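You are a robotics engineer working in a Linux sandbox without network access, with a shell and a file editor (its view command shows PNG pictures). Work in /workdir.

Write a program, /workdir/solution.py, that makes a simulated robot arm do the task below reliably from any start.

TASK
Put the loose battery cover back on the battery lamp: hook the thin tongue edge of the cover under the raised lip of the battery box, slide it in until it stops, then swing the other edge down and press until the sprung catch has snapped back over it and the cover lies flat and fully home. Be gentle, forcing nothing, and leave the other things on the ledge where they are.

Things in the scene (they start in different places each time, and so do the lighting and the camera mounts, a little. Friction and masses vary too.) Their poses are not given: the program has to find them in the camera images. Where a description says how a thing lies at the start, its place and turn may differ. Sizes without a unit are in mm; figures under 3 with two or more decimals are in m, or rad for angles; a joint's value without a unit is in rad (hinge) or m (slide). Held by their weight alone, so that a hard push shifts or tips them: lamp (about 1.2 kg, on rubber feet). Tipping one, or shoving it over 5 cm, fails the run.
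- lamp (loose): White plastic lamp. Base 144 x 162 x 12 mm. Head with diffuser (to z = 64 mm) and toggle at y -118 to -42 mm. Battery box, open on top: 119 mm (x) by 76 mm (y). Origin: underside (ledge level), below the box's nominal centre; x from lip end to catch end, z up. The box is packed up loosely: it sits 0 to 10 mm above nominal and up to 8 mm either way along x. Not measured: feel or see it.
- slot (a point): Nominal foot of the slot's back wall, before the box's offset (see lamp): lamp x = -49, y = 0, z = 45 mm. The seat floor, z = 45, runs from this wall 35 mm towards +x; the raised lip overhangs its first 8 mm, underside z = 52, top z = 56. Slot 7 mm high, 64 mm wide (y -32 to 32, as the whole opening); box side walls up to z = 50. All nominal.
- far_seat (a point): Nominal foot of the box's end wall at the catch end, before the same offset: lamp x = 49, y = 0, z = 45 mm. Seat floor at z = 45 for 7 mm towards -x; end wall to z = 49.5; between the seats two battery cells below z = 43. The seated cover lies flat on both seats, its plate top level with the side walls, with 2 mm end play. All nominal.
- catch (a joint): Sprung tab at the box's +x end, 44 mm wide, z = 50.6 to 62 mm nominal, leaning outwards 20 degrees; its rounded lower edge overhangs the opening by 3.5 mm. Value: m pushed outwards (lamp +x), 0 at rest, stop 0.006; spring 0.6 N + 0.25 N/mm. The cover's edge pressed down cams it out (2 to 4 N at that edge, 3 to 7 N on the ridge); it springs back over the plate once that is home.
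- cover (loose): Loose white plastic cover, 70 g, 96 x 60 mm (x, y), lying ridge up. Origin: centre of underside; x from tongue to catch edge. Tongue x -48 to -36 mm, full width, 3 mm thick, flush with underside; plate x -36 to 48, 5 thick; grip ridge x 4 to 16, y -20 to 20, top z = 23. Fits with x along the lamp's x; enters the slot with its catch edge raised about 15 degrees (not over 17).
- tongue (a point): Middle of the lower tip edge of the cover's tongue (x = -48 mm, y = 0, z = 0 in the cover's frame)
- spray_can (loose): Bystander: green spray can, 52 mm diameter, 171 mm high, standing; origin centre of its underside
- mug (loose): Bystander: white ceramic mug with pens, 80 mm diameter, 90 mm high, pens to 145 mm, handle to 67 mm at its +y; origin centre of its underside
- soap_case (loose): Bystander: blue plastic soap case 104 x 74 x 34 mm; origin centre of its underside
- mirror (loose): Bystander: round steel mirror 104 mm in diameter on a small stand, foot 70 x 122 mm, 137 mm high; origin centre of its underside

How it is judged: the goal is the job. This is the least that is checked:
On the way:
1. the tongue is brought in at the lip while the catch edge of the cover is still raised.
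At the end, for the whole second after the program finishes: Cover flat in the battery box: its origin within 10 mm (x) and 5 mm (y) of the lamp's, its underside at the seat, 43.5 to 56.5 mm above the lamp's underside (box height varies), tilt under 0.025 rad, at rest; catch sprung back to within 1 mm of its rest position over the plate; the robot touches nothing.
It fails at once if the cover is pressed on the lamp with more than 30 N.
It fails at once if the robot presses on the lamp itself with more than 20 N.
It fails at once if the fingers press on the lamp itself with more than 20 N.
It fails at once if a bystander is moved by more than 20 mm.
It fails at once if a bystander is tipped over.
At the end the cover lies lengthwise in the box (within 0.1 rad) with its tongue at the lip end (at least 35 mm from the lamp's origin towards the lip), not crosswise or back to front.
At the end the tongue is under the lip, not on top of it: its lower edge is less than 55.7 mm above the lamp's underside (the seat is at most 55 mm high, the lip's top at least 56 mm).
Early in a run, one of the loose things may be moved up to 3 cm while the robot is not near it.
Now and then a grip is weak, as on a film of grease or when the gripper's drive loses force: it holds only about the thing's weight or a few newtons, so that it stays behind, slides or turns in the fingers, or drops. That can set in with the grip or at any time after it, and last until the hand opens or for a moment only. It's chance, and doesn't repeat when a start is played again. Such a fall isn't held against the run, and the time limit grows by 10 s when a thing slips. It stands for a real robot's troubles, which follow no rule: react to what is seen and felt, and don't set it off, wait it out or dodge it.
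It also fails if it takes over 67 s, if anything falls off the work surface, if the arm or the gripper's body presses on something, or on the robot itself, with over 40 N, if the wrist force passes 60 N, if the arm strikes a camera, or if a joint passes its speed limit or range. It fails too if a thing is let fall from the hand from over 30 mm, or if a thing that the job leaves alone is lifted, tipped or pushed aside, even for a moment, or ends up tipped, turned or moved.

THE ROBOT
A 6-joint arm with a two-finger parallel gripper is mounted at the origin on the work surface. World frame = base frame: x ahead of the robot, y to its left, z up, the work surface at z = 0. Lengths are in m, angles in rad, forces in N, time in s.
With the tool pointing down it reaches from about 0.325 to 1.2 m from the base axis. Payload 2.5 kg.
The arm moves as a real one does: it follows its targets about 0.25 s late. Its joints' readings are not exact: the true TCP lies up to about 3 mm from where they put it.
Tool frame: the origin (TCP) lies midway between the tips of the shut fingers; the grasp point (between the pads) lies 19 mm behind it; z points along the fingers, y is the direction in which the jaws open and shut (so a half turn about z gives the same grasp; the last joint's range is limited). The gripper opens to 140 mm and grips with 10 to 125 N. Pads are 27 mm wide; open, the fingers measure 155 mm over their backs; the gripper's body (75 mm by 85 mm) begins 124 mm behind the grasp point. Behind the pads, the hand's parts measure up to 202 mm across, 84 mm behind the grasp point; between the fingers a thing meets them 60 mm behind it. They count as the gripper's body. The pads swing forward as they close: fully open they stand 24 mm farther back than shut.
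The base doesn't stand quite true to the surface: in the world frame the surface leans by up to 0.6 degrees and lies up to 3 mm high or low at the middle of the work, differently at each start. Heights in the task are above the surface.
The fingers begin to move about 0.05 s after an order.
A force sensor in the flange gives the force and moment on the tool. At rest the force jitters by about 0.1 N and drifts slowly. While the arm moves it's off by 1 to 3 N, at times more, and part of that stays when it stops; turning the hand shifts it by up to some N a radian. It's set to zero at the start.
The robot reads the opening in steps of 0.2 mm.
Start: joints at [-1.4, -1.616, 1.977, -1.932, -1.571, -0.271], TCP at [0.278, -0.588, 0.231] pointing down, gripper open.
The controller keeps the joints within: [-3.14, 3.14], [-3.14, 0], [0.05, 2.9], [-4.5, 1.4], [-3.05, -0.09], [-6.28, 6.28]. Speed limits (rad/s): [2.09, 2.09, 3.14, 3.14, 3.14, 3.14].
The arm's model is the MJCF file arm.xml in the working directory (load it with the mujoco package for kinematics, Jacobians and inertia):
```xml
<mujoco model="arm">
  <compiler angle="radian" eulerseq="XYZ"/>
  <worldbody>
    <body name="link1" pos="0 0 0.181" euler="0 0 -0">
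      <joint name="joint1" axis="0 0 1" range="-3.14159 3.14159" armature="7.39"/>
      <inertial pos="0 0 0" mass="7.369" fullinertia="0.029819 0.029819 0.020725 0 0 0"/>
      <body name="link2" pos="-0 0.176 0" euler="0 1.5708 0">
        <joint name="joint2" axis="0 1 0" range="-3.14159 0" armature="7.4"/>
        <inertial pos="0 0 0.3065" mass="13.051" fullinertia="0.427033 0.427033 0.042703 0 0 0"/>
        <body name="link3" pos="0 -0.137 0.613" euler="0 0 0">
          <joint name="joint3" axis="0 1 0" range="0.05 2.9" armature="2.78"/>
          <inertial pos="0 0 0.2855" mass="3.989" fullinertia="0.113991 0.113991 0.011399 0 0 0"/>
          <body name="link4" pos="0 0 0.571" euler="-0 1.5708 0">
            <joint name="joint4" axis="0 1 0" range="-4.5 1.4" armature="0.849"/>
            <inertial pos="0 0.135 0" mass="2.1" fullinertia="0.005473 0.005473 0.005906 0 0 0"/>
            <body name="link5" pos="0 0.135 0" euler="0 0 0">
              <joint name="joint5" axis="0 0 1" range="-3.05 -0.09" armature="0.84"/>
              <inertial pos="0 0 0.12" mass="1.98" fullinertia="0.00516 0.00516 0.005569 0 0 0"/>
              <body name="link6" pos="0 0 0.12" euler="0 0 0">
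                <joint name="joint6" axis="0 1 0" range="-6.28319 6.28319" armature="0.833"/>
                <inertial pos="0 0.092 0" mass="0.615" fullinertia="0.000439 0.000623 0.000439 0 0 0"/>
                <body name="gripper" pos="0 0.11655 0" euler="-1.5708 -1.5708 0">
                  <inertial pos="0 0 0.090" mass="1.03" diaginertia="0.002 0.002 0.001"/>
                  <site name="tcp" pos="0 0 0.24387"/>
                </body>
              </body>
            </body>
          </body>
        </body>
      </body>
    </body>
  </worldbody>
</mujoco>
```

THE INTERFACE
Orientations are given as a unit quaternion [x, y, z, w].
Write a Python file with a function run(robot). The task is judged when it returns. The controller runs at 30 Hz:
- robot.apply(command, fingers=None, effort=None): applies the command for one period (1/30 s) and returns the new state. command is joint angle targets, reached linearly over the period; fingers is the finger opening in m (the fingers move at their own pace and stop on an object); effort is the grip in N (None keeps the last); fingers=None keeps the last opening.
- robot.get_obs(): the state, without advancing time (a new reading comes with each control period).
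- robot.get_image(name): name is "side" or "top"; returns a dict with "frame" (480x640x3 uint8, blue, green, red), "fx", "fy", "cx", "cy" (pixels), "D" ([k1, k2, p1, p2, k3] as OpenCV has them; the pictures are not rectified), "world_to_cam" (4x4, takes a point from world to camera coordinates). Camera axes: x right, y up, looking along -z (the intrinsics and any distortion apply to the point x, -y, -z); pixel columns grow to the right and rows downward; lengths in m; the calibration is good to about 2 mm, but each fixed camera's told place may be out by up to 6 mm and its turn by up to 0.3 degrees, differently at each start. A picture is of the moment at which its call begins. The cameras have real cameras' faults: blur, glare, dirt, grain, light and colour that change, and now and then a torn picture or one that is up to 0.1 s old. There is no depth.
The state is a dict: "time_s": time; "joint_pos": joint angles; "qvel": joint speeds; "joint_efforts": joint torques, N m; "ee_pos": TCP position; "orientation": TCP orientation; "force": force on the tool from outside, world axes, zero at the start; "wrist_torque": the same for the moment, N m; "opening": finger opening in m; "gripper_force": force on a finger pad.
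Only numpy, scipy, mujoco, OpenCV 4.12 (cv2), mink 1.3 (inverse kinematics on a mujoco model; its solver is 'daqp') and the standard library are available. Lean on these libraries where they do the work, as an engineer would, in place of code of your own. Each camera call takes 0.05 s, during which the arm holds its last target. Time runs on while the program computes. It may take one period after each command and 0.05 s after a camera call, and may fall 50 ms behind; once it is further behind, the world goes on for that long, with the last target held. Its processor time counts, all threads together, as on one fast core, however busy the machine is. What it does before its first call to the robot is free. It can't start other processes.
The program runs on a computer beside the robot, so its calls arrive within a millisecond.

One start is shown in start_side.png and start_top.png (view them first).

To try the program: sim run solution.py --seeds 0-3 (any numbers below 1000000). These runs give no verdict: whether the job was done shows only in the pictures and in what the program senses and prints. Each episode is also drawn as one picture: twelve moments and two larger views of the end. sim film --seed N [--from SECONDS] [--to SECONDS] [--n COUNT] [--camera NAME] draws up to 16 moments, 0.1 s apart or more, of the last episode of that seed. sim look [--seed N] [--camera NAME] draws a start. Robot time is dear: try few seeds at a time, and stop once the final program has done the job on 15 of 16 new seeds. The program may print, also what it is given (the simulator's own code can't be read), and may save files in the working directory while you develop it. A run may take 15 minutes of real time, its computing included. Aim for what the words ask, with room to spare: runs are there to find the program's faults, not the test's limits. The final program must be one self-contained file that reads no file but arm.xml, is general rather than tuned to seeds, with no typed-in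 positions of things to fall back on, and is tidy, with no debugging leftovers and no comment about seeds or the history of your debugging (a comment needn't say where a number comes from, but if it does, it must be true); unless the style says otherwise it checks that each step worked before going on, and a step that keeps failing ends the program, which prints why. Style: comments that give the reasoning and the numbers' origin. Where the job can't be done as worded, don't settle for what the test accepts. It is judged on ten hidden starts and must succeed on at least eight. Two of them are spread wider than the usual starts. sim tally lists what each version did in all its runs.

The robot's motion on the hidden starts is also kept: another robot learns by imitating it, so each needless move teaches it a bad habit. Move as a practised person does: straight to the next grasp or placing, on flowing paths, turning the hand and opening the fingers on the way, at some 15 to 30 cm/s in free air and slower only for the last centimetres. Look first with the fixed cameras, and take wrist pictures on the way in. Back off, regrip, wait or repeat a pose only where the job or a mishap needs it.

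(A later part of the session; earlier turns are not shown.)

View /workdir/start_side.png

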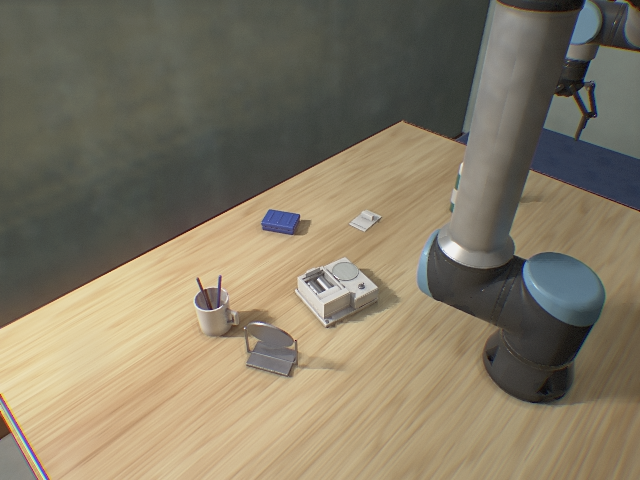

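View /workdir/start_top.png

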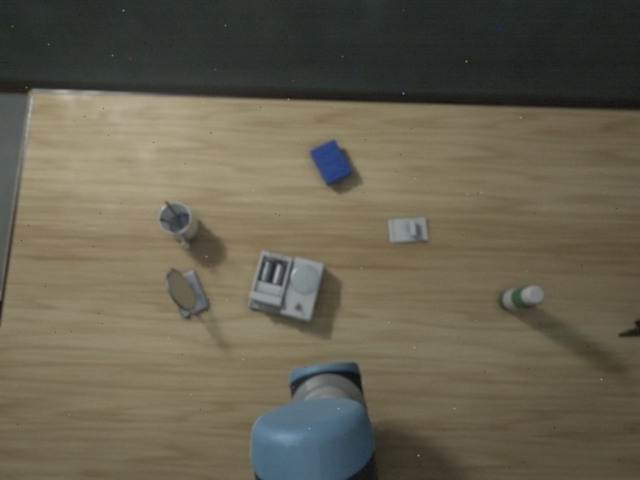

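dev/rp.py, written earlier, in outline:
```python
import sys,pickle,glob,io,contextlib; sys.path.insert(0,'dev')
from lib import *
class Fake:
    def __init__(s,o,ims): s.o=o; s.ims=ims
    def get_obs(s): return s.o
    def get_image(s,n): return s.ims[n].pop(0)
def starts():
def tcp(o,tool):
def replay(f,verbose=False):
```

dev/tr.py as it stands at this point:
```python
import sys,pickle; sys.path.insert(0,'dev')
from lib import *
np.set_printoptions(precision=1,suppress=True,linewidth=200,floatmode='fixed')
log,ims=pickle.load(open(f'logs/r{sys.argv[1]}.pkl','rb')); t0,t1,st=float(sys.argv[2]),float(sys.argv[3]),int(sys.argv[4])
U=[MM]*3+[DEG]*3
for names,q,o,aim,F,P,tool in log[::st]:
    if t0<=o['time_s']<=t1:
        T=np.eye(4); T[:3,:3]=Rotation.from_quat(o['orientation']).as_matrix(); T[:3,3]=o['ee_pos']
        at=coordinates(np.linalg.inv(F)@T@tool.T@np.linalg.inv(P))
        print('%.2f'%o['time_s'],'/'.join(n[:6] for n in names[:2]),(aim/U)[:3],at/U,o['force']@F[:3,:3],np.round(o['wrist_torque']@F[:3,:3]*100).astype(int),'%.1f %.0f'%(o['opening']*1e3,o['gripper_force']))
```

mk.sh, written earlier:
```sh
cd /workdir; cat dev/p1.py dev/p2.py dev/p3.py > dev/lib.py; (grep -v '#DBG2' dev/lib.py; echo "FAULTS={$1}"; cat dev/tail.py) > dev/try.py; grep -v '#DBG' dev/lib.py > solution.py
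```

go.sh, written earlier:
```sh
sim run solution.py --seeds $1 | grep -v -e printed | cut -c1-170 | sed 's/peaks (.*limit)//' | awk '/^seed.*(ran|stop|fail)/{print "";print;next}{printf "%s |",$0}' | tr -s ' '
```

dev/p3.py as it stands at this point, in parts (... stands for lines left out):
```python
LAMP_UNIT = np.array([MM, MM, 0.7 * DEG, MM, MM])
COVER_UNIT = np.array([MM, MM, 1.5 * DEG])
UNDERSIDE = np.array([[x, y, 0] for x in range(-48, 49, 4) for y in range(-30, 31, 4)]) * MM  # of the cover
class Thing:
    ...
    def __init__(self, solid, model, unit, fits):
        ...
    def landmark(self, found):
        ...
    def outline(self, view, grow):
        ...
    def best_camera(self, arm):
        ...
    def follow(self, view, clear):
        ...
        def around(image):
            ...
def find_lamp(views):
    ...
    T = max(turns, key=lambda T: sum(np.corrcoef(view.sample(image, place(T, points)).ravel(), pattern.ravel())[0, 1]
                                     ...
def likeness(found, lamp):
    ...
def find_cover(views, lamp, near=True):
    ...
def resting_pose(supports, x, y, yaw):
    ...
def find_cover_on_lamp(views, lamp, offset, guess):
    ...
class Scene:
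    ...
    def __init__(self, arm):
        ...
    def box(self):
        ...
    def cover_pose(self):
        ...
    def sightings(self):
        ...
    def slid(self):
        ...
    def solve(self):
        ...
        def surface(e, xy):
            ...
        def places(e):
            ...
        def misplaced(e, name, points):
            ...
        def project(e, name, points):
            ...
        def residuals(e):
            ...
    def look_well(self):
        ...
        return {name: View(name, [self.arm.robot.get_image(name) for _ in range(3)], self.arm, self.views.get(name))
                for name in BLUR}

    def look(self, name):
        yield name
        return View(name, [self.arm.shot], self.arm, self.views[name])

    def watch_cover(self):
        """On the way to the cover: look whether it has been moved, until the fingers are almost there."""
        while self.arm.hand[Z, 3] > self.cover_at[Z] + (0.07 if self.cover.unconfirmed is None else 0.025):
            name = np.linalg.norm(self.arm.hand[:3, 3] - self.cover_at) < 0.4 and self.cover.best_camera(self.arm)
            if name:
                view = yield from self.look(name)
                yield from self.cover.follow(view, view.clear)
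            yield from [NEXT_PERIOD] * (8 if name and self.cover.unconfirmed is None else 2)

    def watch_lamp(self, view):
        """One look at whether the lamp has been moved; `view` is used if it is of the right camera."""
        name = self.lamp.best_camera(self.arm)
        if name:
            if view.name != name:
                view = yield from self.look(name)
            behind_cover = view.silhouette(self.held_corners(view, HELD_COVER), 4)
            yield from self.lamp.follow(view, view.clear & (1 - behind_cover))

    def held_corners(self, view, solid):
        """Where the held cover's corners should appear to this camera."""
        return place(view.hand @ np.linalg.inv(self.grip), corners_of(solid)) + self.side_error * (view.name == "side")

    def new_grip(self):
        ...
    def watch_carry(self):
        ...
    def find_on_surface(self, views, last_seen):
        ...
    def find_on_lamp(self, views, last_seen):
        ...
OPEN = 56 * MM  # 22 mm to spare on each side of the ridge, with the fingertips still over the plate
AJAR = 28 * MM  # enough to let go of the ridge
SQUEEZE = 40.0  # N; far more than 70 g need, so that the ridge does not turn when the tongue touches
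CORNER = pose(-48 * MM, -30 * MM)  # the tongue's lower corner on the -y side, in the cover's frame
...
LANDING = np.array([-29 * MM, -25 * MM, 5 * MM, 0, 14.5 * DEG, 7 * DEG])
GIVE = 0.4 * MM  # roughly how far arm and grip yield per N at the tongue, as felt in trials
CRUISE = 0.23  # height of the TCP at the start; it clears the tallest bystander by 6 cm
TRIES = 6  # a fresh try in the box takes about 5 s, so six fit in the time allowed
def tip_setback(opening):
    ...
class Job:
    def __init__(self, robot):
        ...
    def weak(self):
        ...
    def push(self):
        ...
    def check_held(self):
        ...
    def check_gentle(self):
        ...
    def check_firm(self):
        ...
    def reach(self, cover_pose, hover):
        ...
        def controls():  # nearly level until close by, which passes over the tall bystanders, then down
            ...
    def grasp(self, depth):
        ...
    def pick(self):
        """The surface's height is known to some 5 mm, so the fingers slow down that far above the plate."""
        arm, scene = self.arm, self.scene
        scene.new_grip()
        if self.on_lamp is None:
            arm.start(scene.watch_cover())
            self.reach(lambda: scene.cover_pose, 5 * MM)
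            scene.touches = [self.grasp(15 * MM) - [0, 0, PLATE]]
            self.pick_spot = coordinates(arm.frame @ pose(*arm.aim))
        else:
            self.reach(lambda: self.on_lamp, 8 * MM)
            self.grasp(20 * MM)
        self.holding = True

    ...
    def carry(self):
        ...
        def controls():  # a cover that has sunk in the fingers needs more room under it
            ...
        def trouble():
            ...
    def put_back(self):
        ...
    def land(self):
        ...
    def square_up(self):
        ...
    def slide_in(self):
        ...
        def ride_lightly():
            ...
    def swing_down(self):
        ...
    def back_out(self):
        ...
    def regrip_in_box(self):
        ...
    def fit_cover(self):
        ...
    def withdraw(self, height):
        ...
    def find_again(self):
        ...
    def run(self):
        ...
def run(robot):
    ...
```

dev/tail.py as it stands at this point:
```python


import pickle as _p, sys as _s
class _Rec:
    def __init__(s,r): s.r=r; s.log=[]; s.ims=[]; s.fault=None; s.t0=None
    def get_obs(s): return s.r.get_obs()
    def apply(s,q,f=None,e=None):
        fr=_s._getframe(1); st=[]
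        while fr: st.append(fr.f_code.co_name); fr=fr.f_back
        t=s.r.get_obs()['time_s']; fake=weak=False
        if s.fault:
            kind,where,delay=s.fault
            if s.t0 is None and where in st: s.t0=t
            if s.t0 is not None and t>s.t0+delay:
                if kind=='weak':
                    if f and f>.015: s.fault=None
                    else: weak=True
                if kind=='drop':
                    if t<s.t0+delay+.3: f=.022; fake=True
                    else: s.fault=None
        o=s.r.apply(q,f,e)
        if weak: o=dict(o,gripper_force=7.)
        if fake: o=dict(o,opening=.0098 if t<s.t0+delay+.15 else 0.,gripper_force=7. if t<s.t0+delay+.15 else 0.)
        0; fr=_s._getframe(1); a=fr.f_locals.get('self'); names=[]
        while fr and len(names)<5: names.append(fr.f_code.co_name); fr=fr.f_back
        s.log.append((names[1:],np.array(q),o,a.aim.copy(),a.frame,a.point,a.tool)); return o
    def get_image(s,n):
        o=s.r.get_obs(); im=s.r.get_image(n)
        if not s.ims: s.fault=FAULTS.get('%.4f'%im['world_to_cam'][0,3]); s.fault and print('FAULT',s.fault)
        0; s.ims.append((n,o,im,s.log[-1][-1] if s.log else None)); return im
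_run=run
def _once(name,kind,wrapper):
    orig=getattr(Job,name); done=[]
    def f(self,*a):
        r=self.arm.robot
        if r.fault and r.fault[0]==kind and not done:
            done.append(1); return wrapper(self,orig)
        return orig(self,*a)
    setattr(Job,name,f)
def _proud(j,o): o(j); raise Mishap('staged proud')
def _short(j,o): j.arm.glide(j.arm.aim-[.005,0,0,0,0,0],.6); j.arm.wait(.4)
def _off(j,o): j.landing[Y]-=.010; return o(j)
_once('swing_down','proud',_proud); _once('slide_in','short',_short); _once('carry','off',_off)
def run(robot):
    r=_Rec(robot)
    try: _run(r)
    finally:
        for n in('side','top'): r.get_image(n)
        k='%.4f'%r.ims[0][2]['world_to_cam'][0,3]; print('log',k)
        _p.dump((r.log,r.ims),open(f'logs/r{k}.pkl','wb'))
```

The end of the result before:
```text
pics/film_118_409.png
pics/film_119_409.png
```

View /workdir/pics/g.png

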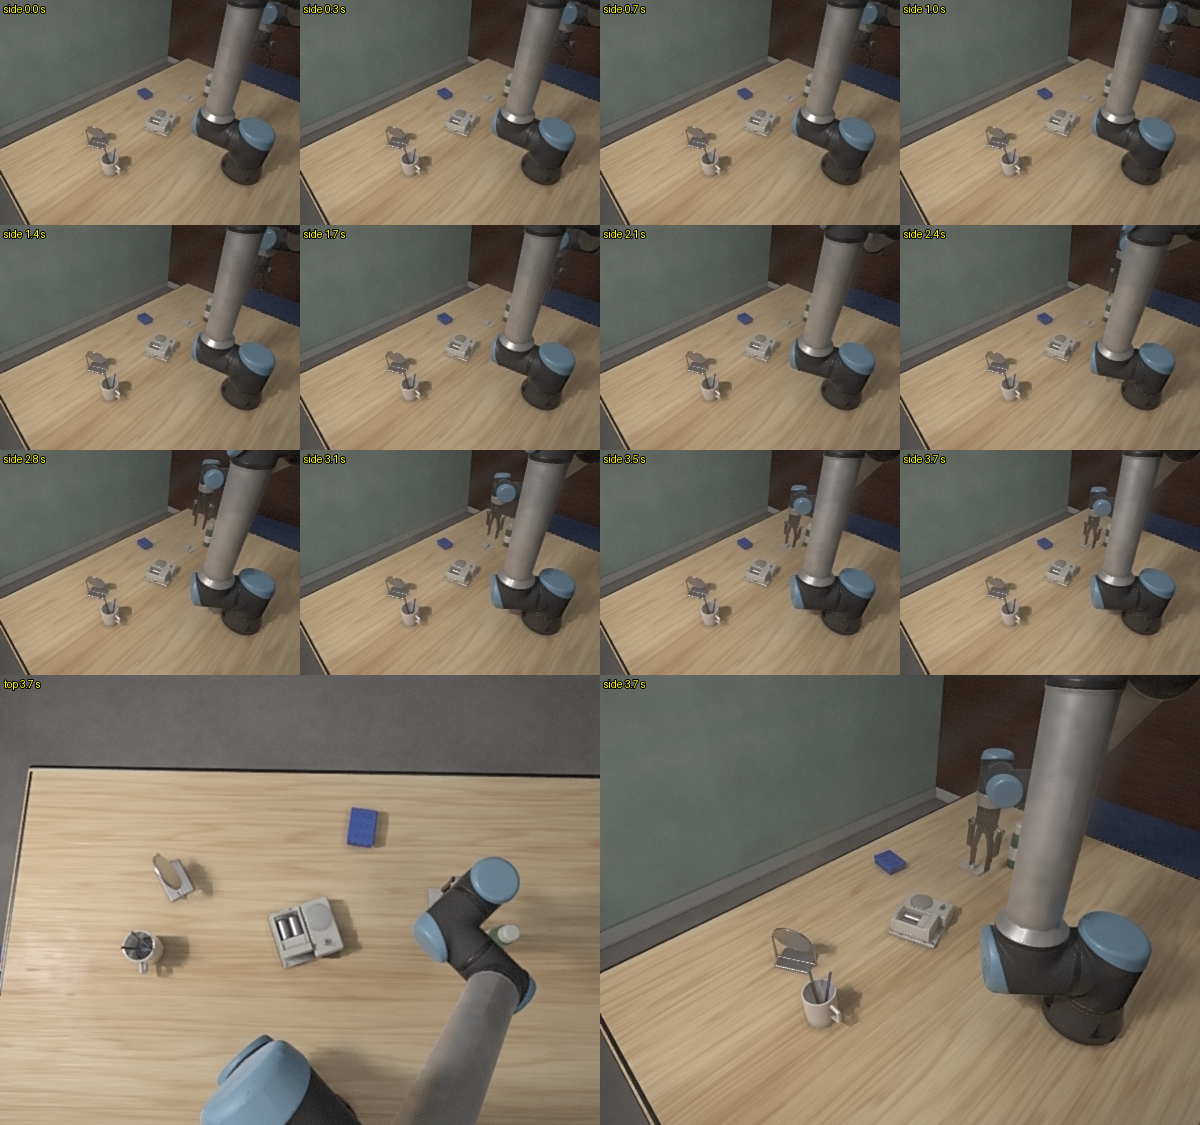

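```bash
cd /workdir && python - <<'E'
import sys; sys.path.insert(0,'dev')
from rp import *
a=cv2.imread('pics/film_118_409.png'); b=cv2.imread('pics/film_119_409.png')
log,ims=pickle.load(open('logs/r0.0505.pkl','rb'))
t=[a[r*225+60:r*225+125,c*300+160:c*300+225] for r in range(3) for c in range(4)]
t=[cv2.resize(x,None,fx=4,fy=4,interpolation=cv2.INTER_CUBIC) for x in t]
top=np.vstack([np.hstack(t[:6]),np.hstack(t[6:])])
low=np.hstack([cv2.resize(x,(520,390)) for x in (a[675:,600:],b[675:,600:],ims[10][2]['frame'])])
cv2.imwrite('pics/f.png',np.vstack([top,low]))
A=Arm(Fake(ims[0][1],{n:[x[2] for x in ims[:6] if x[0]==n] for n in BLUR}))
S=Scene(A)
for n,o,im,tool in ims[6:11]:
    A.tool=tool; A.read(o); t0=time.process_time(); v=View(n,[im],A,S.views[n]); t1=time.process_time(); finish(S.cover.follow(v,v.clear)); t2=time.process_time(); S.cover.best_camera(A); print(o['time_s'],'%.1f %.1f %.1f ms'%((t1-t0)*1e3,(t2-t1)*1e3,(time.process_time()-t2)*1e3))
# when were things moved in the other recorded runs?
for f in sorted(glob.glob('logs/r*.pkl')):
    log,ims=pickle.load(open(f,'rb'))
    A=Arm(Fake(ims[0][1],{n:[x[2] for x in ims[:6] if x[0]==n] for n in BLUR}))
    with contextlib.redirect_stdout(io.StringIO()):
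        try: S=Scene(A)
        except Mishap: continue
        g=[l for l in log if 'grasp' in l[0]]
        if not g: continue
        prev=None; msg=None
        for n,o,im,tool in ims[6:-2]:
            if o['time_s']>g[0][2]['time_s'] or n not in S.cover.fits: break
            A.tool=tool; A.read(o); v=View(n,[im],A,S.views[n]); finish(S.cover.follow(v,v.clear))
            cur=(round(o['time_s'],2),int(np.linalg.norm(A.hand[:3,3]-S.cover_at)/MM),int(np.linalg.norm(A.hand[:2,3]-S.cover_at[:2])/MM))
            if S.cover.unconfirmed is not None: msg=(f,prev,cur,S.cover.unconfirmed[:2]/MM); break
            prev=cur
    if msg: print(*msg)
E
```

View /workdir/pics/f.png

```text
   cover [ 540.0 -310.0    0.0] sc 0.91 ev -0.02 tint 0.01 ex 0.89 merit 0.78 2
   cover [ 540.0 -310.0    0.0] sc 0.91 ev 0.24 tint 0.01 ex 0.96 merit 1.03 2
1.5 6.5 7.1 3.9 ms
1.85 6.9 6.5 3.6 ms
2.2333 6.0 6.2 3.4 ms
   follow side [-2 -4] [ 18.3 -11.8  -0.3] 0.96 0.96
2.5833 5.3 32.4 3.4 ms
   follow side [-2 -4] [ 18.6 -12.1  -0.2] 0.96 0.96
2.8 6.2 34.4 3.3 ms
logs/r0.0156.pkl None (2.85, 380, 313) [-23.6 -16.0]
logs/r0.0505.pkl (2.23, 226, 104) (2.58, 149, 33) [ 18.3 -11.8]
logs/r0.0544.pkl None (2.14, 381, 308) [  4.6 -28.6]
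logs/r0.0766.pkl None (2.89, 386, 320) [23.9  0.3]
logs/r0.0995.pkl None (2.87, 379, 313) [ 18.7 -13.8]
```

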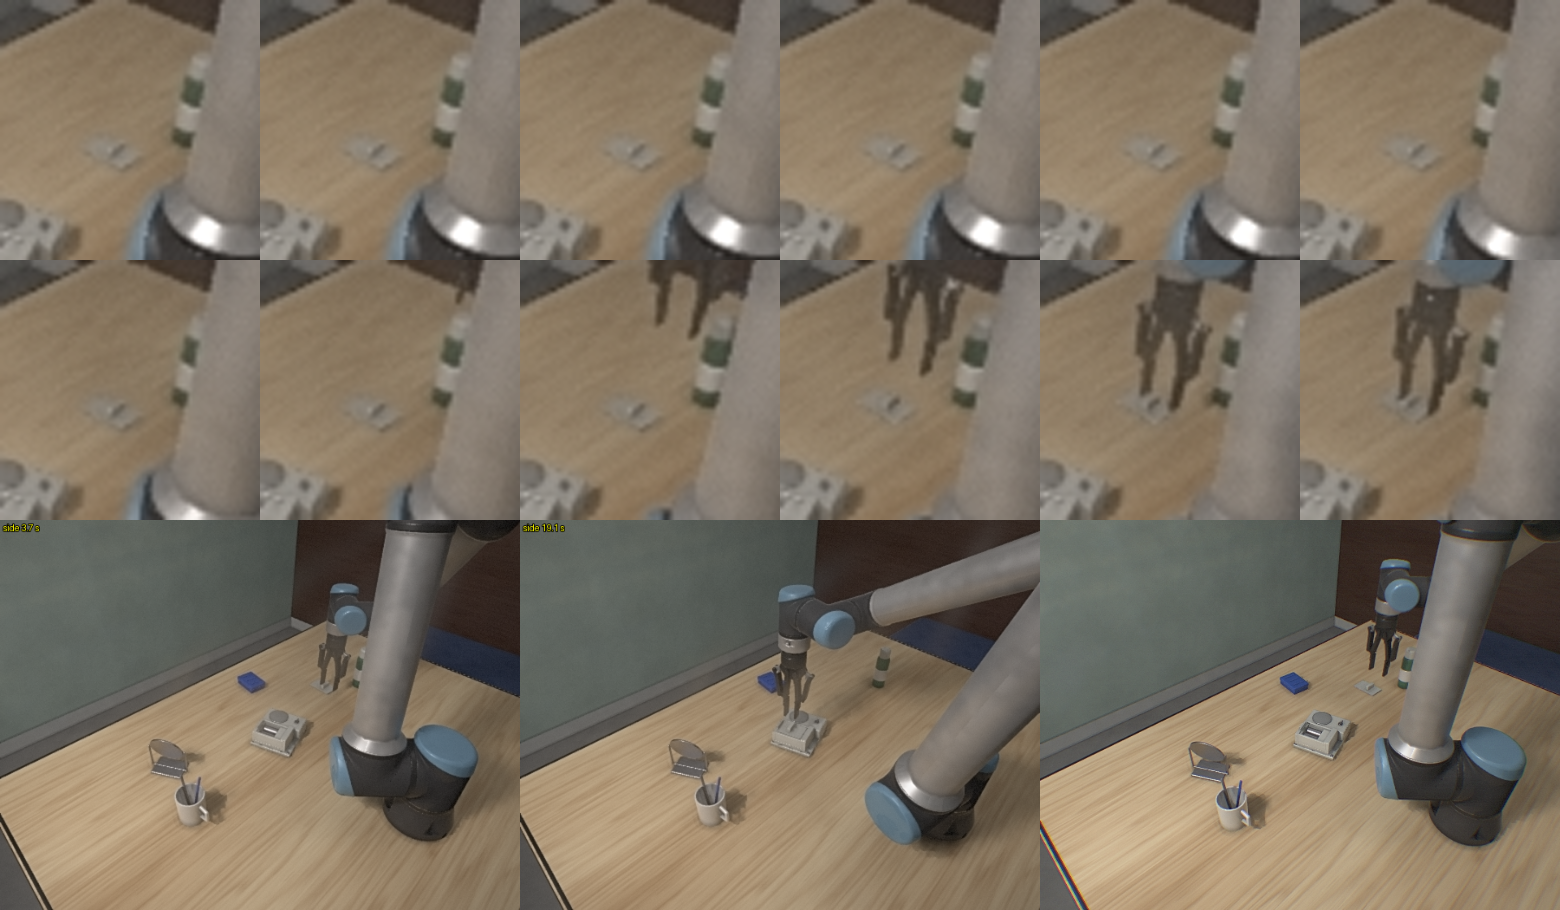

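```bash
cd /workdir && python - <<'E'
s=open('dev/p3.py').read()
a=s.index("    def watch_cover(self):"); b=s.index("    def watch_lamp(self, view):")
s=s[:a]+'''    def watch_cover(self):
        """On the way to the cover: look whether it has been moved. Ends once it has been seen at rest, or
        is hidden, with the fingers within 9 cm of it."""
        def within(distance):
            return np.linalg.norm(self.arm.hand[:3, 3] - self.cover_at) < distance

        while True:
            close, name = within(0.09), within(0.4) and self.cover.best_camera(self.arm)
            if name:
                view = yield from self.look(name)
                yield from self.cover.follow(view, view.clear)
            if close and (self.cover.unconfirmed is None or not name):
                return
            for _ in range(8 if name and self.cover.unconfirmed is None else 1):
                if not within(0.09):
                    yield NEXT_PERIOD

'''+s[b:]
old='''            self.reach(lambda: scene.cover_pose, 5 * MM)
'''
assert s.count(old)==1
s=s.replace(old,'''            # Until the last look the goal stays well above the ridge, which a finger might otherwise hit.
            self.reach(lambda: pose(z=35 * MM * (arm.job is not None)) @ scene.cover_pose, 5 * MM)
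''')
open('dev/p3.py','w').write(s)
t=open('dev/tail.py').read()
t=t.replace("def run(robot):",'''def _late(j,o):
    c=j.scene.cover; c.moved=np.r_[.029*np.cos(c.yaw),.029*np.sin(c.yaw),0]; f=c.follow
    def g(v,cl):
        if np.linalg.norm(v.hand[:3,3]-j.scene.cover_at)<.09: yield from f(v,cl)
    c.follow=g; return o(j)
_once('pick','late',_late)
def run(robot):''')
open('dev/tail.py','w').write(t)
E
sh dev/mk.sh "'0.0954':('late','x',0)" && for s in 2 413; do sim run dev/try.py --seeds $s | grep -v -e ' cover \[' -e drawn | cut -c1-170; done; python dev/tr.py 0.0954 2.4 4.8 2 | cut -c1-110;  k=$(ls -t logs | head -1 | sed 's/^r//;s/.pkl//'); echo $k; python dev/tr.py $k 2.2 5 2 | cut -c1-110
```

```text
seed 2: ran (19.14 s, 0.39 s of it while the program computed)
  peaks (forces smoothed over 0.04 s; joint_speed as a share of its limit): {'wrist_N': 8.72, 'joint_speed': 0.34}
  printed:
    FAULT ('late', 'x', 0)
       follow side [0 0] [ 0.1 -0.3  0.2] 0.96 0.96
       follow side [0 0] [ 0.1 -0.2  0.2] 0.95 0.96
       touch -7.0
       follow side [-10   4] [ 9.8 27.1  0. ] 0.83 0.83
       follow side [-10   4] [ 9.8 27.1 -0. ] 0.82 0.83
       follow side [-10   4] [ 9.8 27.   0.1] 0.82 0.83
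       floor -0.3
       wall -32.4
       level -1.0
       stop -52.8
       home 0.0 [-1.6 -1.4  9.2]
    The cover is home.
    log 0.0954
1 run
seed 413: ran (18.67 s, 0.53 s of it while the program computed)
  peaks (forces smoothed over 0.04 s; joint_speed as a share of its limit): {'wrist_N': 13.59, 'joint_speed': 0.68}
  printed:
       touch -4.0
       follow side [10 -3] [-11.9 -23.    0.3] 0.84 0.83
       follow side [10 -3] [-11.9 -23.    0.3] 0.84 0.83
       follow side [10 -3] [-11.8 -23.1   0.3] 0.84 0.83
       follow side [10 -3] [-11.8 -23.    0.2] 0.84 0.83
       floor 2.0
       wall -33.0
       level -1.3
       stop -50.6
       home -0.0 [-1.7 -2.3  9.9]
    The cover is home.
    log 0.0408
1 run
2.44 travel/reach [ 550.2 -263.2  210.5] [ 512.5 -309.8  217.9 -128.6    0.0    0.0] [-0.7  0.6 -0.2] [ 0  0 -
2.51 travel/reach [ 564.2 -246.4  206.6] [ 523.4 -296.8  215.9 -125.6    0.0    0.0] [0.5 1.1 0.3] [ 0 -1 -1] 
2.62 travel/reach [ 577.8 -230.3  202.2] [ 542.4 -274.2  212.0 -119.6   -0.0    0.0] [0.6 1.3 0.1] [ 7 -5  0] 
2.69 travel/reach [ 587.4 -218.9  198.4] [ 552.4 -262.1  209.6 -116.1    0.0    0.0] [-0.2  1.3  0.0] [-2  1 -
2.76 travel/reach [ 596.6 -207.9  194.2] [ 562.5 -250.1  206.7 -112.3    0.0    0.0] [ 0.3  2.9 -1.1] [-1  0 -
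2.83 travel/reach [ 605.5 -197.3  189.5] [ 572.5 -238.2  203.5 -108.2    0.0    0.0] [-1.2  1.8 -0.8] [-1 -1 -
2.94 travel/reach [ 620.0 -180.0  179.6] [ 589.4 -218.0  196.8 -100.5    0.0    0.0] [ 0.2  2.9 -0.2] [ 5 -9 -
3.01 travel/reach [ 627.7 -170.8  172.6] [ 598.3 -207.3  192.4  -96.0    0.0    0.0] [-0.7  2.0  0.3] [-2  0 -
3.08 travel/reach [ 634.9 -162.3  164.5] [ 606.9 -197.0  187.5  -91.3    0.0    0.0] [-0.2  2.5  0.2] [ 0 -2 -
3.14 travel/reach [ 641.5 -154.4  154.8] [ 615.2 -187.1  181.7  -86.4    0.0    0.0] [-0.2  2.3  0.5] [ 0 -2  
3.21 travel/reach [ 649.2 -145.2  137.6] [ 623.1 -177.7  175.0  -81.5    0.0    0.0] [-0.7  2.4  0.3] [ 0 -3 -
3.33 travel/reach [ 654.7 -138.6  114.8] [ 635.8 -162.6  159.6  -72.8    0.0    0.0] [-0.2  3.1  0.1] [ 5 -5  
3.39 travel/reach [ 656.8 -136.2   97.3] [ 642.0 -155.4  149.0  -68.6    0.0    0.0] [-0.7  3.3  1.7] [ 2 -6  
3.46 travel/reach [ 657.6 -135.2   83.3] [ 647.3 -149.3  135.9  -65.3    0.0    0.0] [-0.6  4.1  1.0] [ 4 -7  
3.52 travel/reach [ 657.9 -134.9   72.8] [ 651.2 -144.5  121.1  -63.1    0.0    0.0] [-0.3  4.1  0.5] [ 4 -9  
3.64 travel/reach [ 658.1 -134.7   59.6] [ 655.3 -139.1   96.3  -61.1   -0.0   -0.0] [-1.2  3.2 -0.0] [ 0 -7  
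3.71 travel/reach [ 658.1 -134.6   54.9] [ 656.4 -137.3   84.6  -60.5   -0.0   -0.0] [-1.4  3.7 -0.3] [-1 -2  
3.77 travel/reach [ 658.1 -134.6   50.2] [ 657.2 -136.3   75.0  -60.1   -0.0   -0.0] [-1.7  4.2 -0.1] [-3 -4  
3.89 travel/reach [ 658.1 -134.6   47.1] [ 657.7 -135.3   62.2  -59.8   -0.0   -0.0] [-1.3  3.9 -0.4] [-3 -1  
4.01 travel/reach [ 658.1 -134.6   44.5] [ 657.9 -134.9   53.9  -59.7   -0.0   -0.0] [-0.6  3.8 -0.4] [-4 -2  
4.08 travel/reach [ 656.3 -131.6   39.3] [ 658.0 -134.7   50.7  -59.7   -0.0   -0.0] [-0.6  3.4 -0.1] [-4 -1  
4.14 travel/reach [ 651.7 -123.7   27.6] [ 658.0 -134.6   48.1  -59.7   -0.0   -0.0] [-1.4  2.8  1.0] [-12  -5
4.21 travel/reach [ 648.2 -117.7   18.6] [ 657.4 -133.1   44.1  -59.7    0.0    0.0] [-1.3  3.3  1.5] [-16  -9
4.28 travel/reach [ 646.0 -113.9   13.0] [ 655.4 -129.6   37.9  -59.6    0.0    0.0] [-0.6  3.2  0.8] [-9 -5  
4.34 travel/reach [ 644.8 -111.9   10.1] [ 652.9 -125.3   30.6  -59.6    0.0    0.0] [-0.7  3.7  0.0] [-4 -1  
4.41 travel/reach [ 644.2 -110.8    8.6] [ 650.3 -121.0   23.9  -59.6   -0.0   -0.0] [-1.6  3.9 -0.2] [0 2 2] 
4.47 travel/reach [ 643.9 -110.2    7.8] [ 648.1 -117.5   18.5  -59.5   -0.0   -0.0] [-1.8  4.3 -0.1] [1 2 1] 
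4.54 feel/grasp [ 0.0  0.0 -0.3] [ 5.4  0.0  6.8 -0.0 -0.0 -0.0] [-3.9  0.2  0.1] [-2  1  0] 56.0 0
4.61 feel/grasp [ 0.0  0.0 -0.5] [ 3.2 -0.0  4.1 -0.0 -0.0 -0.0] [-3.6  0.5  0.1] [-1  1  1] 56.0 0
4.67 feel/grasp [ 0.0  0.0 -0.8] [ 1.9 -0.0  2.3 -0.0 -0.0 -0.0] [-3.7  0.6  0.3] [-1 -1  0] 56.0 0
4.74 feel/grasp [ 0.0  0.0 -1.1] [ 1.1 -0.0  1.1 -0.0 -0.0 -0.0] [-3.6  0.8 -0.0] [-2 -2  1] 56.0 0
0.0408
2.25 travel/reach [ 408.9 -288.9  215.8] [ 387.2 -341.4  222.1   50.1   -0.0   -0.0] [-1.1 -0.7 -0.3] [ 2 -1 -
2.37 travel/reach [ 419.3 -265.3  211.7] [ 398.7 -315.1  219.1   56.7   -0.0   -0.0] [ 0.8 -0.9 -0.7] [11 -5 -
2.43 travel/reach [ 424.9 -252.4  209.0] [ 404.8 -301.0  217.2   60.6   -0.0   -0.0] [ 0.0 -2.0  0.1] [ 0  2 -
2.50 travel/reach [ 430.4 -240.0  206.1] [ 410.8 -287.3  215.1   64.9   -0.0   -0.0] [ 0.3 -2.8  0.1] [ 2 -1 -
2.57 travel/reach [ 435.6 -228.2  202.9] [ 416.6 -273.8  212.7   69.4   -0.0   -0.0] [ 0.9 -2.0  0.0] [ 3 -1 -
2.63 travel/reach [ 442.4 -212.7  197.9] [ 422.3 -260.7  210.1   74.2   -0.0   -0.0] [ 0.1 -1.9  0.9] [ 2 -1 -
2.75 travel/reach [ 448.7 -198.2  192.1] [ 431.9 -238.6  204.8   83.2   -0.0   -0.0] [ 0.8 -1.7 -0.6] [ 9 -2 -
2.82 travel/reach [ 453.1 -188.3  187.4] [ 436.9 -227.2  201.6   88.4   -0.0   -0.0] [ 0.2 -2.3  0.2] [ 1 -1 -
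2.88 travel/reach [ 457.2 -178.9  182.1] [ 441.8 -216.1  197.9   93.9   -0.0   -0.0] [ 0.1 -2.0  0.8] [ 2 -1 -
2.95 travel/reach [ 461.0 -170.1  176.2] [ 446.4 -205.3  193.8   99.6   -0.0   -0.0] [ 0.3 -3.0  0.5] [ 3 -1 -
3.07 travel/reach [ 467.2 -156.1  163.6] [ 454.2 -187.6  185.2  110.0   -0.0   -0.0] [ 1.2 -3.0 -1.3] [ 7 -4 -
3.13 travel/reach [ 470.3 -148.9  154.7] [ 458.1 -178.5  179.7  115.8   -0.0   -0.0] [ 1.1 -3.7 -1.0] [  2   0
3.20 travel/reach [ 473.2 -142.4  143.7] [ 461.8 -170.0  173.4  121.7   -0.0   -0.0] [ 1.7 -3.2 -0.4] [  3   0
3.27 travel/reach [ 475.7 -136.8  129.8] [ 465.4 -162.0  165.9  127.6   -0.0   -0.0] [ 2.1 -3.4  0.1] [ 4 -1 -
3.33 travel/reach [ 478.0 -131.4  105.7] [ 468.8 -154.6  157.1  133.3   -0.0   -0.0] [ 1.6 -3.8  1.1] [ 4 -1 -
3.45 travel/reach [ 478.8 -129.5   84.0] [ 473.9 -143.6  135.8  141.4   -0.0   -0.0] [ 2.4 -3.3 -0.6] [ 8  0 -
3.52 travel/reach [ 479.0 -129.1   73.2] [ 476.0 -139.0  122.0  144.2   -0.0   -0.0] [ 2.6 -3.3  0.8] [  7  -4
3.58 travel/reach [ 479.1 -128.9   65.1] [ 477.4 -135.6  107.6  146.0   -0.0   -0.0] [ 2.6 -3.1 -0.1] [  6  -2
3.65 travel/reach [ 479.1 -128.9   59.0] [ 478.3 -133.1   94.2  147.1    0.0   -0.0] [ 2.7 -3.6 -0.4] [  4  -1
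3.77 travel/reach [ 479.1 -128.8   50.0] [ 478.9 -130.7   75.5  148.1    0.0   -0.0] [ 3.4 -3.7 -1.0] [  2  -1
3.88 travel/reach [ 479.1 -128.8   37.0] [ 479.1 -129.7   62.5  148.5    0.0   -0.0] [ 2.7 -3.7 -0.6] [ 1  2 -
3.95 travel/reach [ 479.1 -128.8   25.3] [ 479.3 -129.4   56.3  148.6    0.0   -0.0] [ 2.6 -3.7  0.8] [  2   0
4.02 travel/reach [ 479.1 -128.8   17.3] [ 479.4 -129.3   48.6  148.6   -0.0    0.0] [ 3.3 -3.3  0.9] [  1   0
4.08 travel/reach [ 479.1 -128.8   12.5] [ 479.5 -129.3   39.8  148.7   -0.0    0.0] [ 3.4 -2.9  0.8] [  1   1
4.15 travel/reach [ 479.1 -128.8    9.7] [ 479.4 -129.1   31.3  148.7    0.0   -0.0] [ 2.5 -3.6  0.3] [  1   1
4.22 travel/reach [ 479.1 -128.8    8.1] [ 479.4 -129.1   24.1  148.7    0.0   -0.0] [ 2.7 -3.2 -0.2] [ -1   1
4.28 travel/reach [ 479.1 -128.8    7.4] [ 479.2 -128.9   18.4  148.7    0.0   -0.0] [ 3.1 -3.4 -0.5] [  0   1
4.35 feel/grasp [-0.0  0.0 -0.3] [-0.0  0.0  7.0 -0.0  0.0 -0.0] [-4.2  1.6 -0.5] [  0  -1 -10] 56.0 0
4.42 feel/grasp [-0.0  0.0 -0.5] [ 0.0  0.0  4.3 -0.0  0.0 -0.0] [-4.7  0.5  0.3] [  0  -1 -11] 56.0 0
4.48 feel/grasp [-0.0  0.0 -0.8] [ 0.0  0.0  2.4 -0.0  0.0 -0.0] [-4.3  1.1 -0.0] [ -1   0 -11] 56.0 0
4.55 feel/grasp [-0.0  0.0 -1.1] [ 0.0  0.0  1.2 -0.0  0.0 -0.0] [-4.2  1.2  0.3] [  0  -1 -11] 56.0 0
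4.62 feel/grasp [-0.0  0.0 -1.3] [ 0.0  0.0  0.4 -0.0  0.0 -0.0] [-4.1  1.4  0.4] [  0  -1 -10] 56.0 0
4.68 feel/grasp [-0.0  0.0 -1.6] [ 0.0  0.0 -0.2 -0.0  0.0 -0.0] [-4.1  1.5  0.4] [ -1   0 -10] 56.0 0
4.75 feel/grasp [-0.0  0.0 -1.9] [ 0.0  0.0 -0.7 -0.0  0.0 -0.0] [-3.8  1.4  0.3] [  0  -1 -10] 56.0 0
4.82 feel/grasp [-0.0  0.0 -2.1] [ 0.0  0.0 -1.0 -0.0  0.0 -0.0] [-3.8  1.4  0.3] [  0   0 -10] 56.0 0
4.88 feel/grasp [-0.0  0.0 -2.4] [ 0.0  0.0 -1.4 -0.0  0.0 -0.0] [-3.8  1.4  0.7] [  0  -1 -11] 56.0 0
4.95 feel/grasp [-0.0  0.0 -2.7] [ 0.0  0.0 -1.7 -0.0  0.0 -0.0] [-4.0  1.2  0.4] [-1  0 -9] 56.0 0
```

```bash
cd /workdir && sh dev/mk.sh; awk 'length>120' solution.py; grep -c DBG solution.py; md5sum solution.py; sh dev/go.sh 500-507 | sed 's/|seed [0-9]* drawn.*//'
```

```text
0
b69e0dc513e5bf318fb045e048befd56  solution.py

seed 500: ran (20.67 s, 0.41 s of it while the program computed)
 : {'wrist_N': 9.24, 'joint_speed': 0.6} | The cover is home. |
seed 501: ran (19.04 s, 0.46 s of it while the program computed)
 : {'wrist_N': 10.23, 'joint_speed': 0.58} | The cover is home. |
seed 502: ran (20.58 s, 0.4 s of it while the program computed)
 : {'wrist_N': 9.42, 'joint_speed': 0.38} | The cover is home. |
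seed 503: ran (19.86 s, 0.38 s of it while the program computed)
 : {'wrist_N': 10.94, 'joint_speed': 0.33} | The cover is home. |
seed 504: ran (67.59 s, 0.47 s of it while the program computed)
 : {'wrist_N': 21.74, 'joint_speed': 0.48} | Trying again: the hand ran into something. | Taking the cover afresh in the box: the cover slid in the fingers at the side wall. | Taking the cover afresh in the box: the tongue does not lie level between the walls. | Trying again: the hand ran into something. | Taking the cover afresh in the box: the tongue does not lie level between the walls. | Taking the cover afresh in the box: the tongue does not lie level between the walls. | Trying again: the hand ran into something. | Trying again: the corner came down beyond the side wall. | Taking the cover afresh in the box: the cover slid in the fingers at the side wall. | Taking the cover afresh in the box: the tongue does not lie level between the walls. | Trying again: the fingers did not find the cover's plate. | Stopped: the corner came down beyond the side wall. |
seed 505: ran (19.45 s, 0.37 s of it while the program computed)
 : {'wrist_N': 8.07, 'joint_speed': 0.57} | The cover is home. |
seed 506: ran (17.51 s, 0.44 s of it while the program computed)
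 : {'wrist_N': 9.14, 'joint_speed': 0.41} | The cover is home. |
seed 507: ran (18.48 s, 0.47 s of it while the program computed)
 : {'wrist_N': 13.47, 'joint_speed': 0.4} | The cover is home.
```

```bash
cd /workdir && cp pics/film_*_504.png pics/g.png; python - <<'E'
s=open('dev/grab.py').read(); print(s)
E
sim run dev/grab.py --seeds 504 | tail -3; ls -t data | head -2
```

View /workdir/pics/g.png

```text
import pickle, time, numpy as np, os
def run(robot):
    o=robot.get_obs()
    ims={n:[robot.get_image(n) for _ in range(4)] for n in ("top","side")}
    pickle.dump((o,ims),open(f'data/g{time.time():.3f}.pkl','wb'))
    print(ims['top'][0]['world_to_cam'][0,3])

  printed:
    0.06836810278801246
1 run
g1799218280.716.pkl
g1799216209.793.pkl
```

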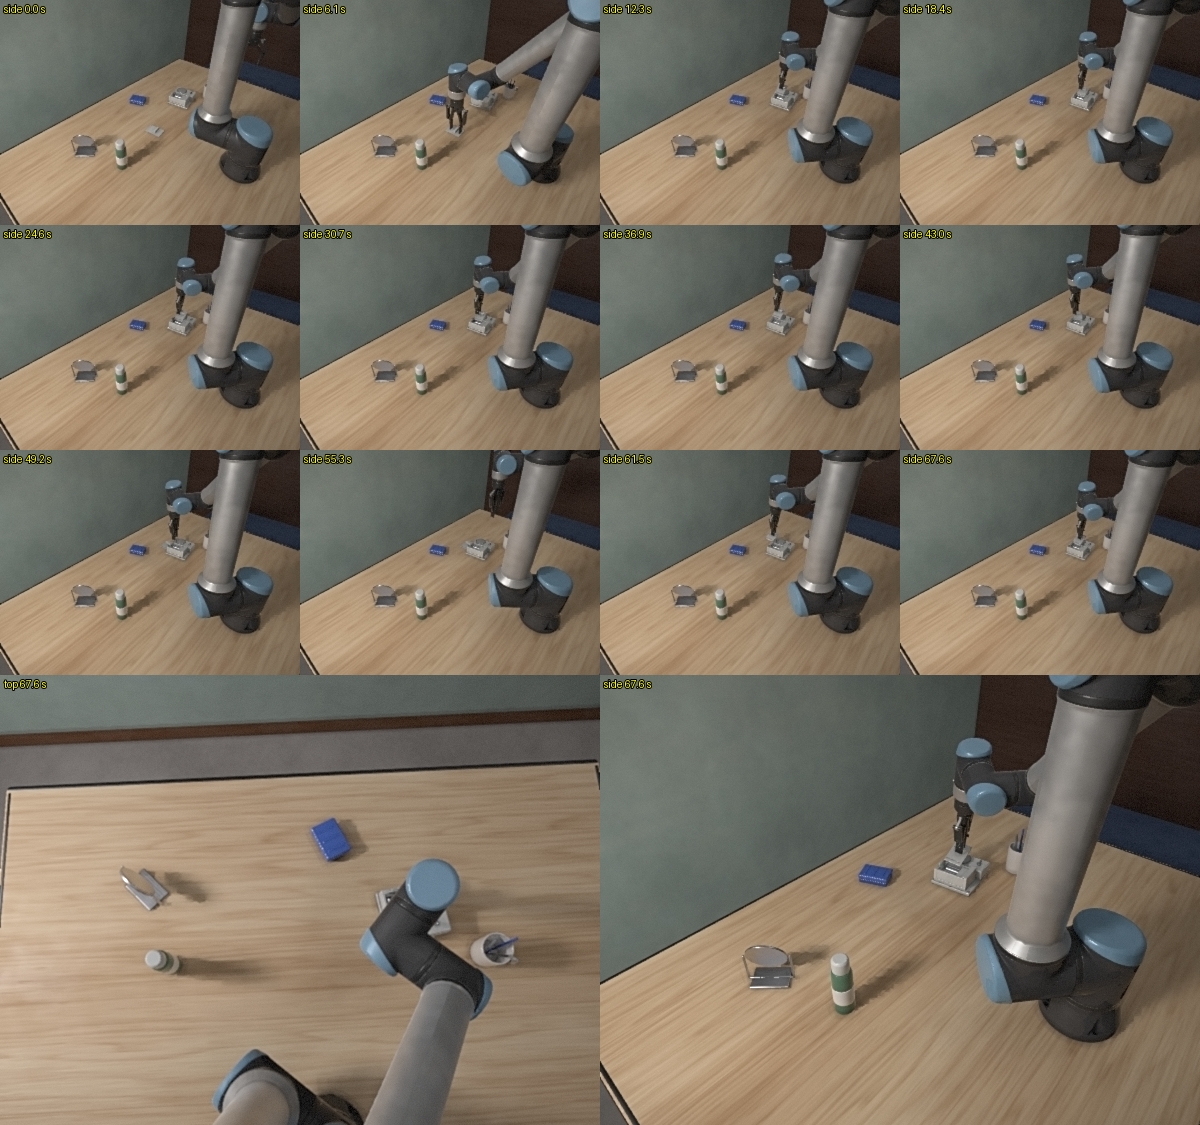

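```bash
cd /workdir && cat > dev/lv.py <<'E'
import sys; sys.path.insert(0,'dev')
from rp import *
import lib
def views_of(o,i):
    A=Arm(Fake(o,i)); return {n:View(n,i[n][:3],A) for n in BLUR}
def votes(views):
    top, angles = views["top"], np.arange(0, 180, 6) * DEG
    middle, score = peak(finish(rectangle_scores(top.plan(top.white, 0.04), 71, 80, angles)), angles)
    u, v = np.meshgrid(np.arange(-60, 61, 4.0), np.arange(-112, 37, 4.0))
    pattern = -soft_box(u, v, (-14, 42), (-32, 32)) - 0.4 * (np.hypot(u - 22, v + 81) < 36)
    points = np.dstack([u, v, np.full_like(u, 48)]) * MM
    turns = [pose(*middle[:2], 0, middle[2] + k * np.pi / 2) @ pose(y=39 * MM) for k in range(4)]
    matt = [cv2.morphologyEx(view.bright, cv2.MORPH_OPEN, np.ones((5, 5), np.uint8)) for view in views.values()]
    V=np.array([[np.corrcoef(view.sample(image, place(T, points)).ravel(), pattern.ravel())[0, 1] for view, image in zip(views.values(), matt)] for T in turns])
    return middle,score,turns,V
if __name__=='__main__':
    np.set_printoptions(precision=2)
    for k,(o,i) in starts().items():
        vs=views_of(o,i); m,sc,turns,V=votes(vs); order=np.argsort(-V.sum(1)); ex=[]
        for j in order:
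            f=finish(fit(vs['top'],LAMP,lamp_model,np.r_[coordinates(turns[j])[[X,Y,YAW]],0,5*MM],LAMP_UNIT,[9,9,9,5,1])); ex.append(f.explained)
        print(k,'%.2f'%sc,'yaw %4.0f'%(coordinates(turns[order[0]])[YAW]/DEG),V[order[0]],V[order[1]],'margin %.2f'%(V.sum(1)[order[0]]-V.sum(1)[order[1]]),np.array(ex))
        if k.startswith('0.0684'):
            out=[]
            for n,v in vs.items():
                uv=v.project(np.r_[m[:2],.04]).astype(int); out.append(cv2.resize(i[n][0]['frame'][uv[1]-60:uv[1]+60,uv[0]-70:uv[0]+70],None,fx=5,fy=5,interpolation=cv2.INTER_CUBIC))
            cv2.imwrite('pics/f.png',np.hstack(out)); print(V)
E
python dev/lv.py
```

View /workdir/pics/f.png

```text
0.0799708 0.93 yaw   24 [0.85 0.55] [-0.15  0.02] margin 1.53 [0.93 0.55 0.60 0.65]
0.0556750 0.92 yaw  -24 [0.54 0.60] [0.06 0.00] margin 1.08 [0.92 0.73 0.76 0.79]
0.0954972 0.94 yaw  -18 [0.61 0.52] [ 0.04 -0.08] margin 1.17 [0.93 0.61 0.62 0.72]
0.0551922 0.93 yaw    6 [0.68 0.54] [ 0.02 -0.09] margin 1.29 [0.90 0.58 0.53 0.65]
0.0158996 0.92 yaw  -18 [0.55 0.42] [0.04 0.02] margin 0.92 [0.90 0.60 0.61 0.69]
0.0995969 0.93 yaw  -12 [0.30 0.33] [ 0.17 -0.03] margin 0.49 [0.87 0.66 0.62 0.68]
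0.0263717 0.92 yaw   -6 [0.72 0.66] [ 0.02 -0.14] margin 1.50 [0.90 0.58 0.69 0.72]
0.0098812 0.92 yaw  -12 [0.68 0.52] [-0.07 -0.09] margin 1.36 [0.94 0.59 0.72 0.66]
0.0846747 0.91 yaw   18 [0.53 0.49] [0.21 0.22] margin 0.59 [0.82 0.58 0.69 0.65]
0.0752183 0.93 yaw   18 [0.68 0.63] [ 0.06 -0.19] margin 1.44 [0.90 0.57 0.60 0.70]
0.0347641 0.91 yaw  -24 [0.69 0.34] [-0.01  0.10] margin 0.94 [0.92 0.68 0.69 0.77]
0.0252808 0.94 yaw  -18 [0.62 0.63] [ 0.00 -0.06] margin 1.31 [0.93 0.60 0.64 0.72]
0.0619187 0.94 yaw    0 [ 0.73 -0.18] [-0.07  0.19] margin 0.43 [0.90 0.57 0.52 0.70]
0.0713709 0.93 yaw   12 [0.46 0.33] [ 0.05 -0.04] margin 0.78 [0.88 0.55 0.58 0.64]
0.1184876 0.93 yaw  -18 [0.66 0.64] [ 0.12 -0.12] margin 1.30 [0.92 0.50 0.66 0.58]
0.0703140 0.95 yaw  -12 [0.60 0.24] [-0.03  0.11] margin 0.76 [0.90 0.65 0.61 0.73]
0.0832394 0.85 yaw    6 [0.49 0.36] [ 0.05 -0.08] margin 0.88 [0.94 0.78 0.68 0.69]
0.0765913 0.95 yaw  -12 [0.41 0.36] [0.05 0.06] margin 0.66 [0.90 0.66 0.65 0.74]
0.0697587 0.94 yaw   -6 [0.52 0.37] [-0.00  0.05] margin 0.85 [0.95 0.69 0.65 0.75]
0.0372626 0.92 yaw  -12 [0.58 0.76] [0.02 0.02] margin 1.31 [0.92 0.77 0.76 0.81]
0.0374512 0.94 yaw    6 [0.61 0.42] [0.00 0.13] margin 0.89 [0.92 0.67 0.67 0.72]
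0.0157977 0.94 yaw    6 [0.80 0.45] [-0.05 -0.06] margin 1.36 [0.92 0.63 0.58 0.70]
0.0757674 0.93 yaw    6 [0.70 0.46] [ 0.06 -0.21] margin 1.31 [0.92 0.63 0.64 0.75]
0.0437962 0.92 yaw  -24 [0.65 0.16] [0.10 0.11] margin 0.60 [0.91 0.65 0.58 0.70]
0.0385356 0.93 yaw   12 [0.33 0.18] [-0.01 -0.01] margin 0.52 [0.92 0.62 0.62 0.72]
0.0291554 0.89 yaw   12 [0.77 0.55] [-0.14  0.06] margin 1.39 [0.87 0.53 0.58 0.61]
0.0891402 0.92 yaw   18 [0.82 0.45] [ 0.03 -0.03] margin 1.28 [0.91 0.55 0.63 0.68]
0.0884562 0.90 yaw   -6 [0.58 0.22] [-0.02  0.09] margin 0.73 [0.89 0.47 0.52 0.67]
-0.0122864 0.93 yaw   24 [0.43 0.09] [0.17 0.18] margin 0.16 [0.86 0.53 0.56 0.62]
0.0561168 0.93 yaw    6 [0.68 0.30] [0.05 0.17] margin 0.76 [0.88 0.59 0.53 0.68]
0.0544771 0.91 yaw   12 [0.64 0.33] [0.08 0.00] margin 0.89 [0.90 0.59 0.54 0.60]
0.0389319 0.94 yaw   12 [0.55 0.58] [ 0.09 -0.18] margin 1.22 [0.90 0.59 0.60 0.70]
0.0898659 0.92 yaw   24 [0.66 0.59] [ 0.12 -0.13] margin 1.28 [0.91 0.53 0.57 0.69]
0.0208636 0.92 yaw   24 [0.78 0.52] [ 0.02 -0.18] margin 1.46 [0.92 0.58 0.73 0.63]
0.0352259 0.89 yaw   24 [0.65 0.43] [-0.02 -0.13] margin 1.23 [0.91 0.57 0.55 0.67]
0.0360064 0.92 yaw   -6 [0.50 0.38] [ 0.06 -0.03] margin 0.85 [0.91 0.61 0.66 0.71]
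0.0601533 0.91 yaw   12 [0.58 0.46] [0.11 0.03] margin 0.91 [0.96 0.62 0.57 0.65]
0.0363822 0.93 yaw  -18 [0.71 0.69] [ 0.09 -0.00] margin 1.31 [0.94 0.70 0.67 0.67]
0.0927092 0.94 yaw  -12 [0.36 0.22] [0.19 0.16] margin 0.23 [0.93 0.54 0.63 0.70]
0.0332944 0.93 yaw   18 [0.49 0.63] [ 0.03 -0.16] margin 1.25 [0.88 0.61 0.62 0.68]
0.0471372 0.93 yaw   -6 [0.60 0.48] [-0.19  0.20] margin 1.08 [0.91 0.58 0.58 0.70]
0.0637240 0.93 yaw  -12 [0.59 0.61] [-0.01  0.06] margin 1.15 [0.90 0.63 0.64 0.68]
0.0494793 0.93 yaw   -6 [0.35 0.16] [0.12 0.21] margin 0.18 [0.90 0.68 0.69 0.78]
0.0684716 0.92 yaw  -78 [0.02 0.29] [0.10 0.13] margin 0.08 [0.64 0.64 0.85 0.71]
[[ 0.12 -0.18]
 [ 0.10  0.13]
 [-0.23 -0.12]
 [ 0.02  0.29]]
0.0156 0.92 yaw    6 [0.75 0.35] [-0.06  0.03] margin 1.13 [0.90 0.58 0.63 0.76]
0.0303 0.93 yaw   -6 [0.46 0.35] [0.20 0.10] margin 0.51 [0.95 0.57 0.65 0.73]
0.0336 0.93 yaw    0 [0.71 0.49] [ 0.05 -0.03] margin 1.18 [0.91 0.56 0.57 0.68]
0.0392 0.95 yaw   12 [0.60 0.43] [-0.08  0.01] margin 1.11 [0.93 0.66 0.67 0.77]
0.0398 0.94 yaw  -18 [0.59 0.61] [ 0.04 -0.12] margin 1.27 [0.94 0.65 0.63 0.72]
0.0408 0.91 yaw  -18 [0.56 0.58] [ 0.13 -0.12] margin 1.12 [0.88 0.56 0.51 0.73]
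0.0452 0.92 yaw  -24 [0.58 0.65] [ 0.10 -0.16] margin 1.29 [0.88 0.56 0.54 0.70]
0.0505 0.92 yaw   18 [0.53 0.09] [0.13 0.11] margin 0.38 [0.88 0.56 0.55 0.58]
0.0557 0.93 yaw    0 [0.69 0.47] [0.09 0.09] margin 0.98 [0.93 0.57 0.58 0.69]
0.0572 0.94 yaw   -6 [0.79 0.60] [0.02 0.02] margin 1.35 [0.95 0.63 0.62 0.75]
0.0608 0.88 yaw   18 [0.54 0.43] [ 0.16 -0.04] margin 0.86 [0.89 0.64 0.60 0.68]
0.0766 0.94 yaw  -12 [0.73 0.53] [ 0.00 -0.21] margin 1.47 [0.91 0.63 0.61 0.70]
0.0857 0.92 yaw   -6 [0.27 0.21] [ 0.04 -0.03] margin 0.47 [0.85 0.61 0.55 0.71]
0.0932 0.92 yaw   12 [0.78 0.33] [-0.02 -0.09] margin 1.22 [0.91 0.62 0.61 0.67]
```

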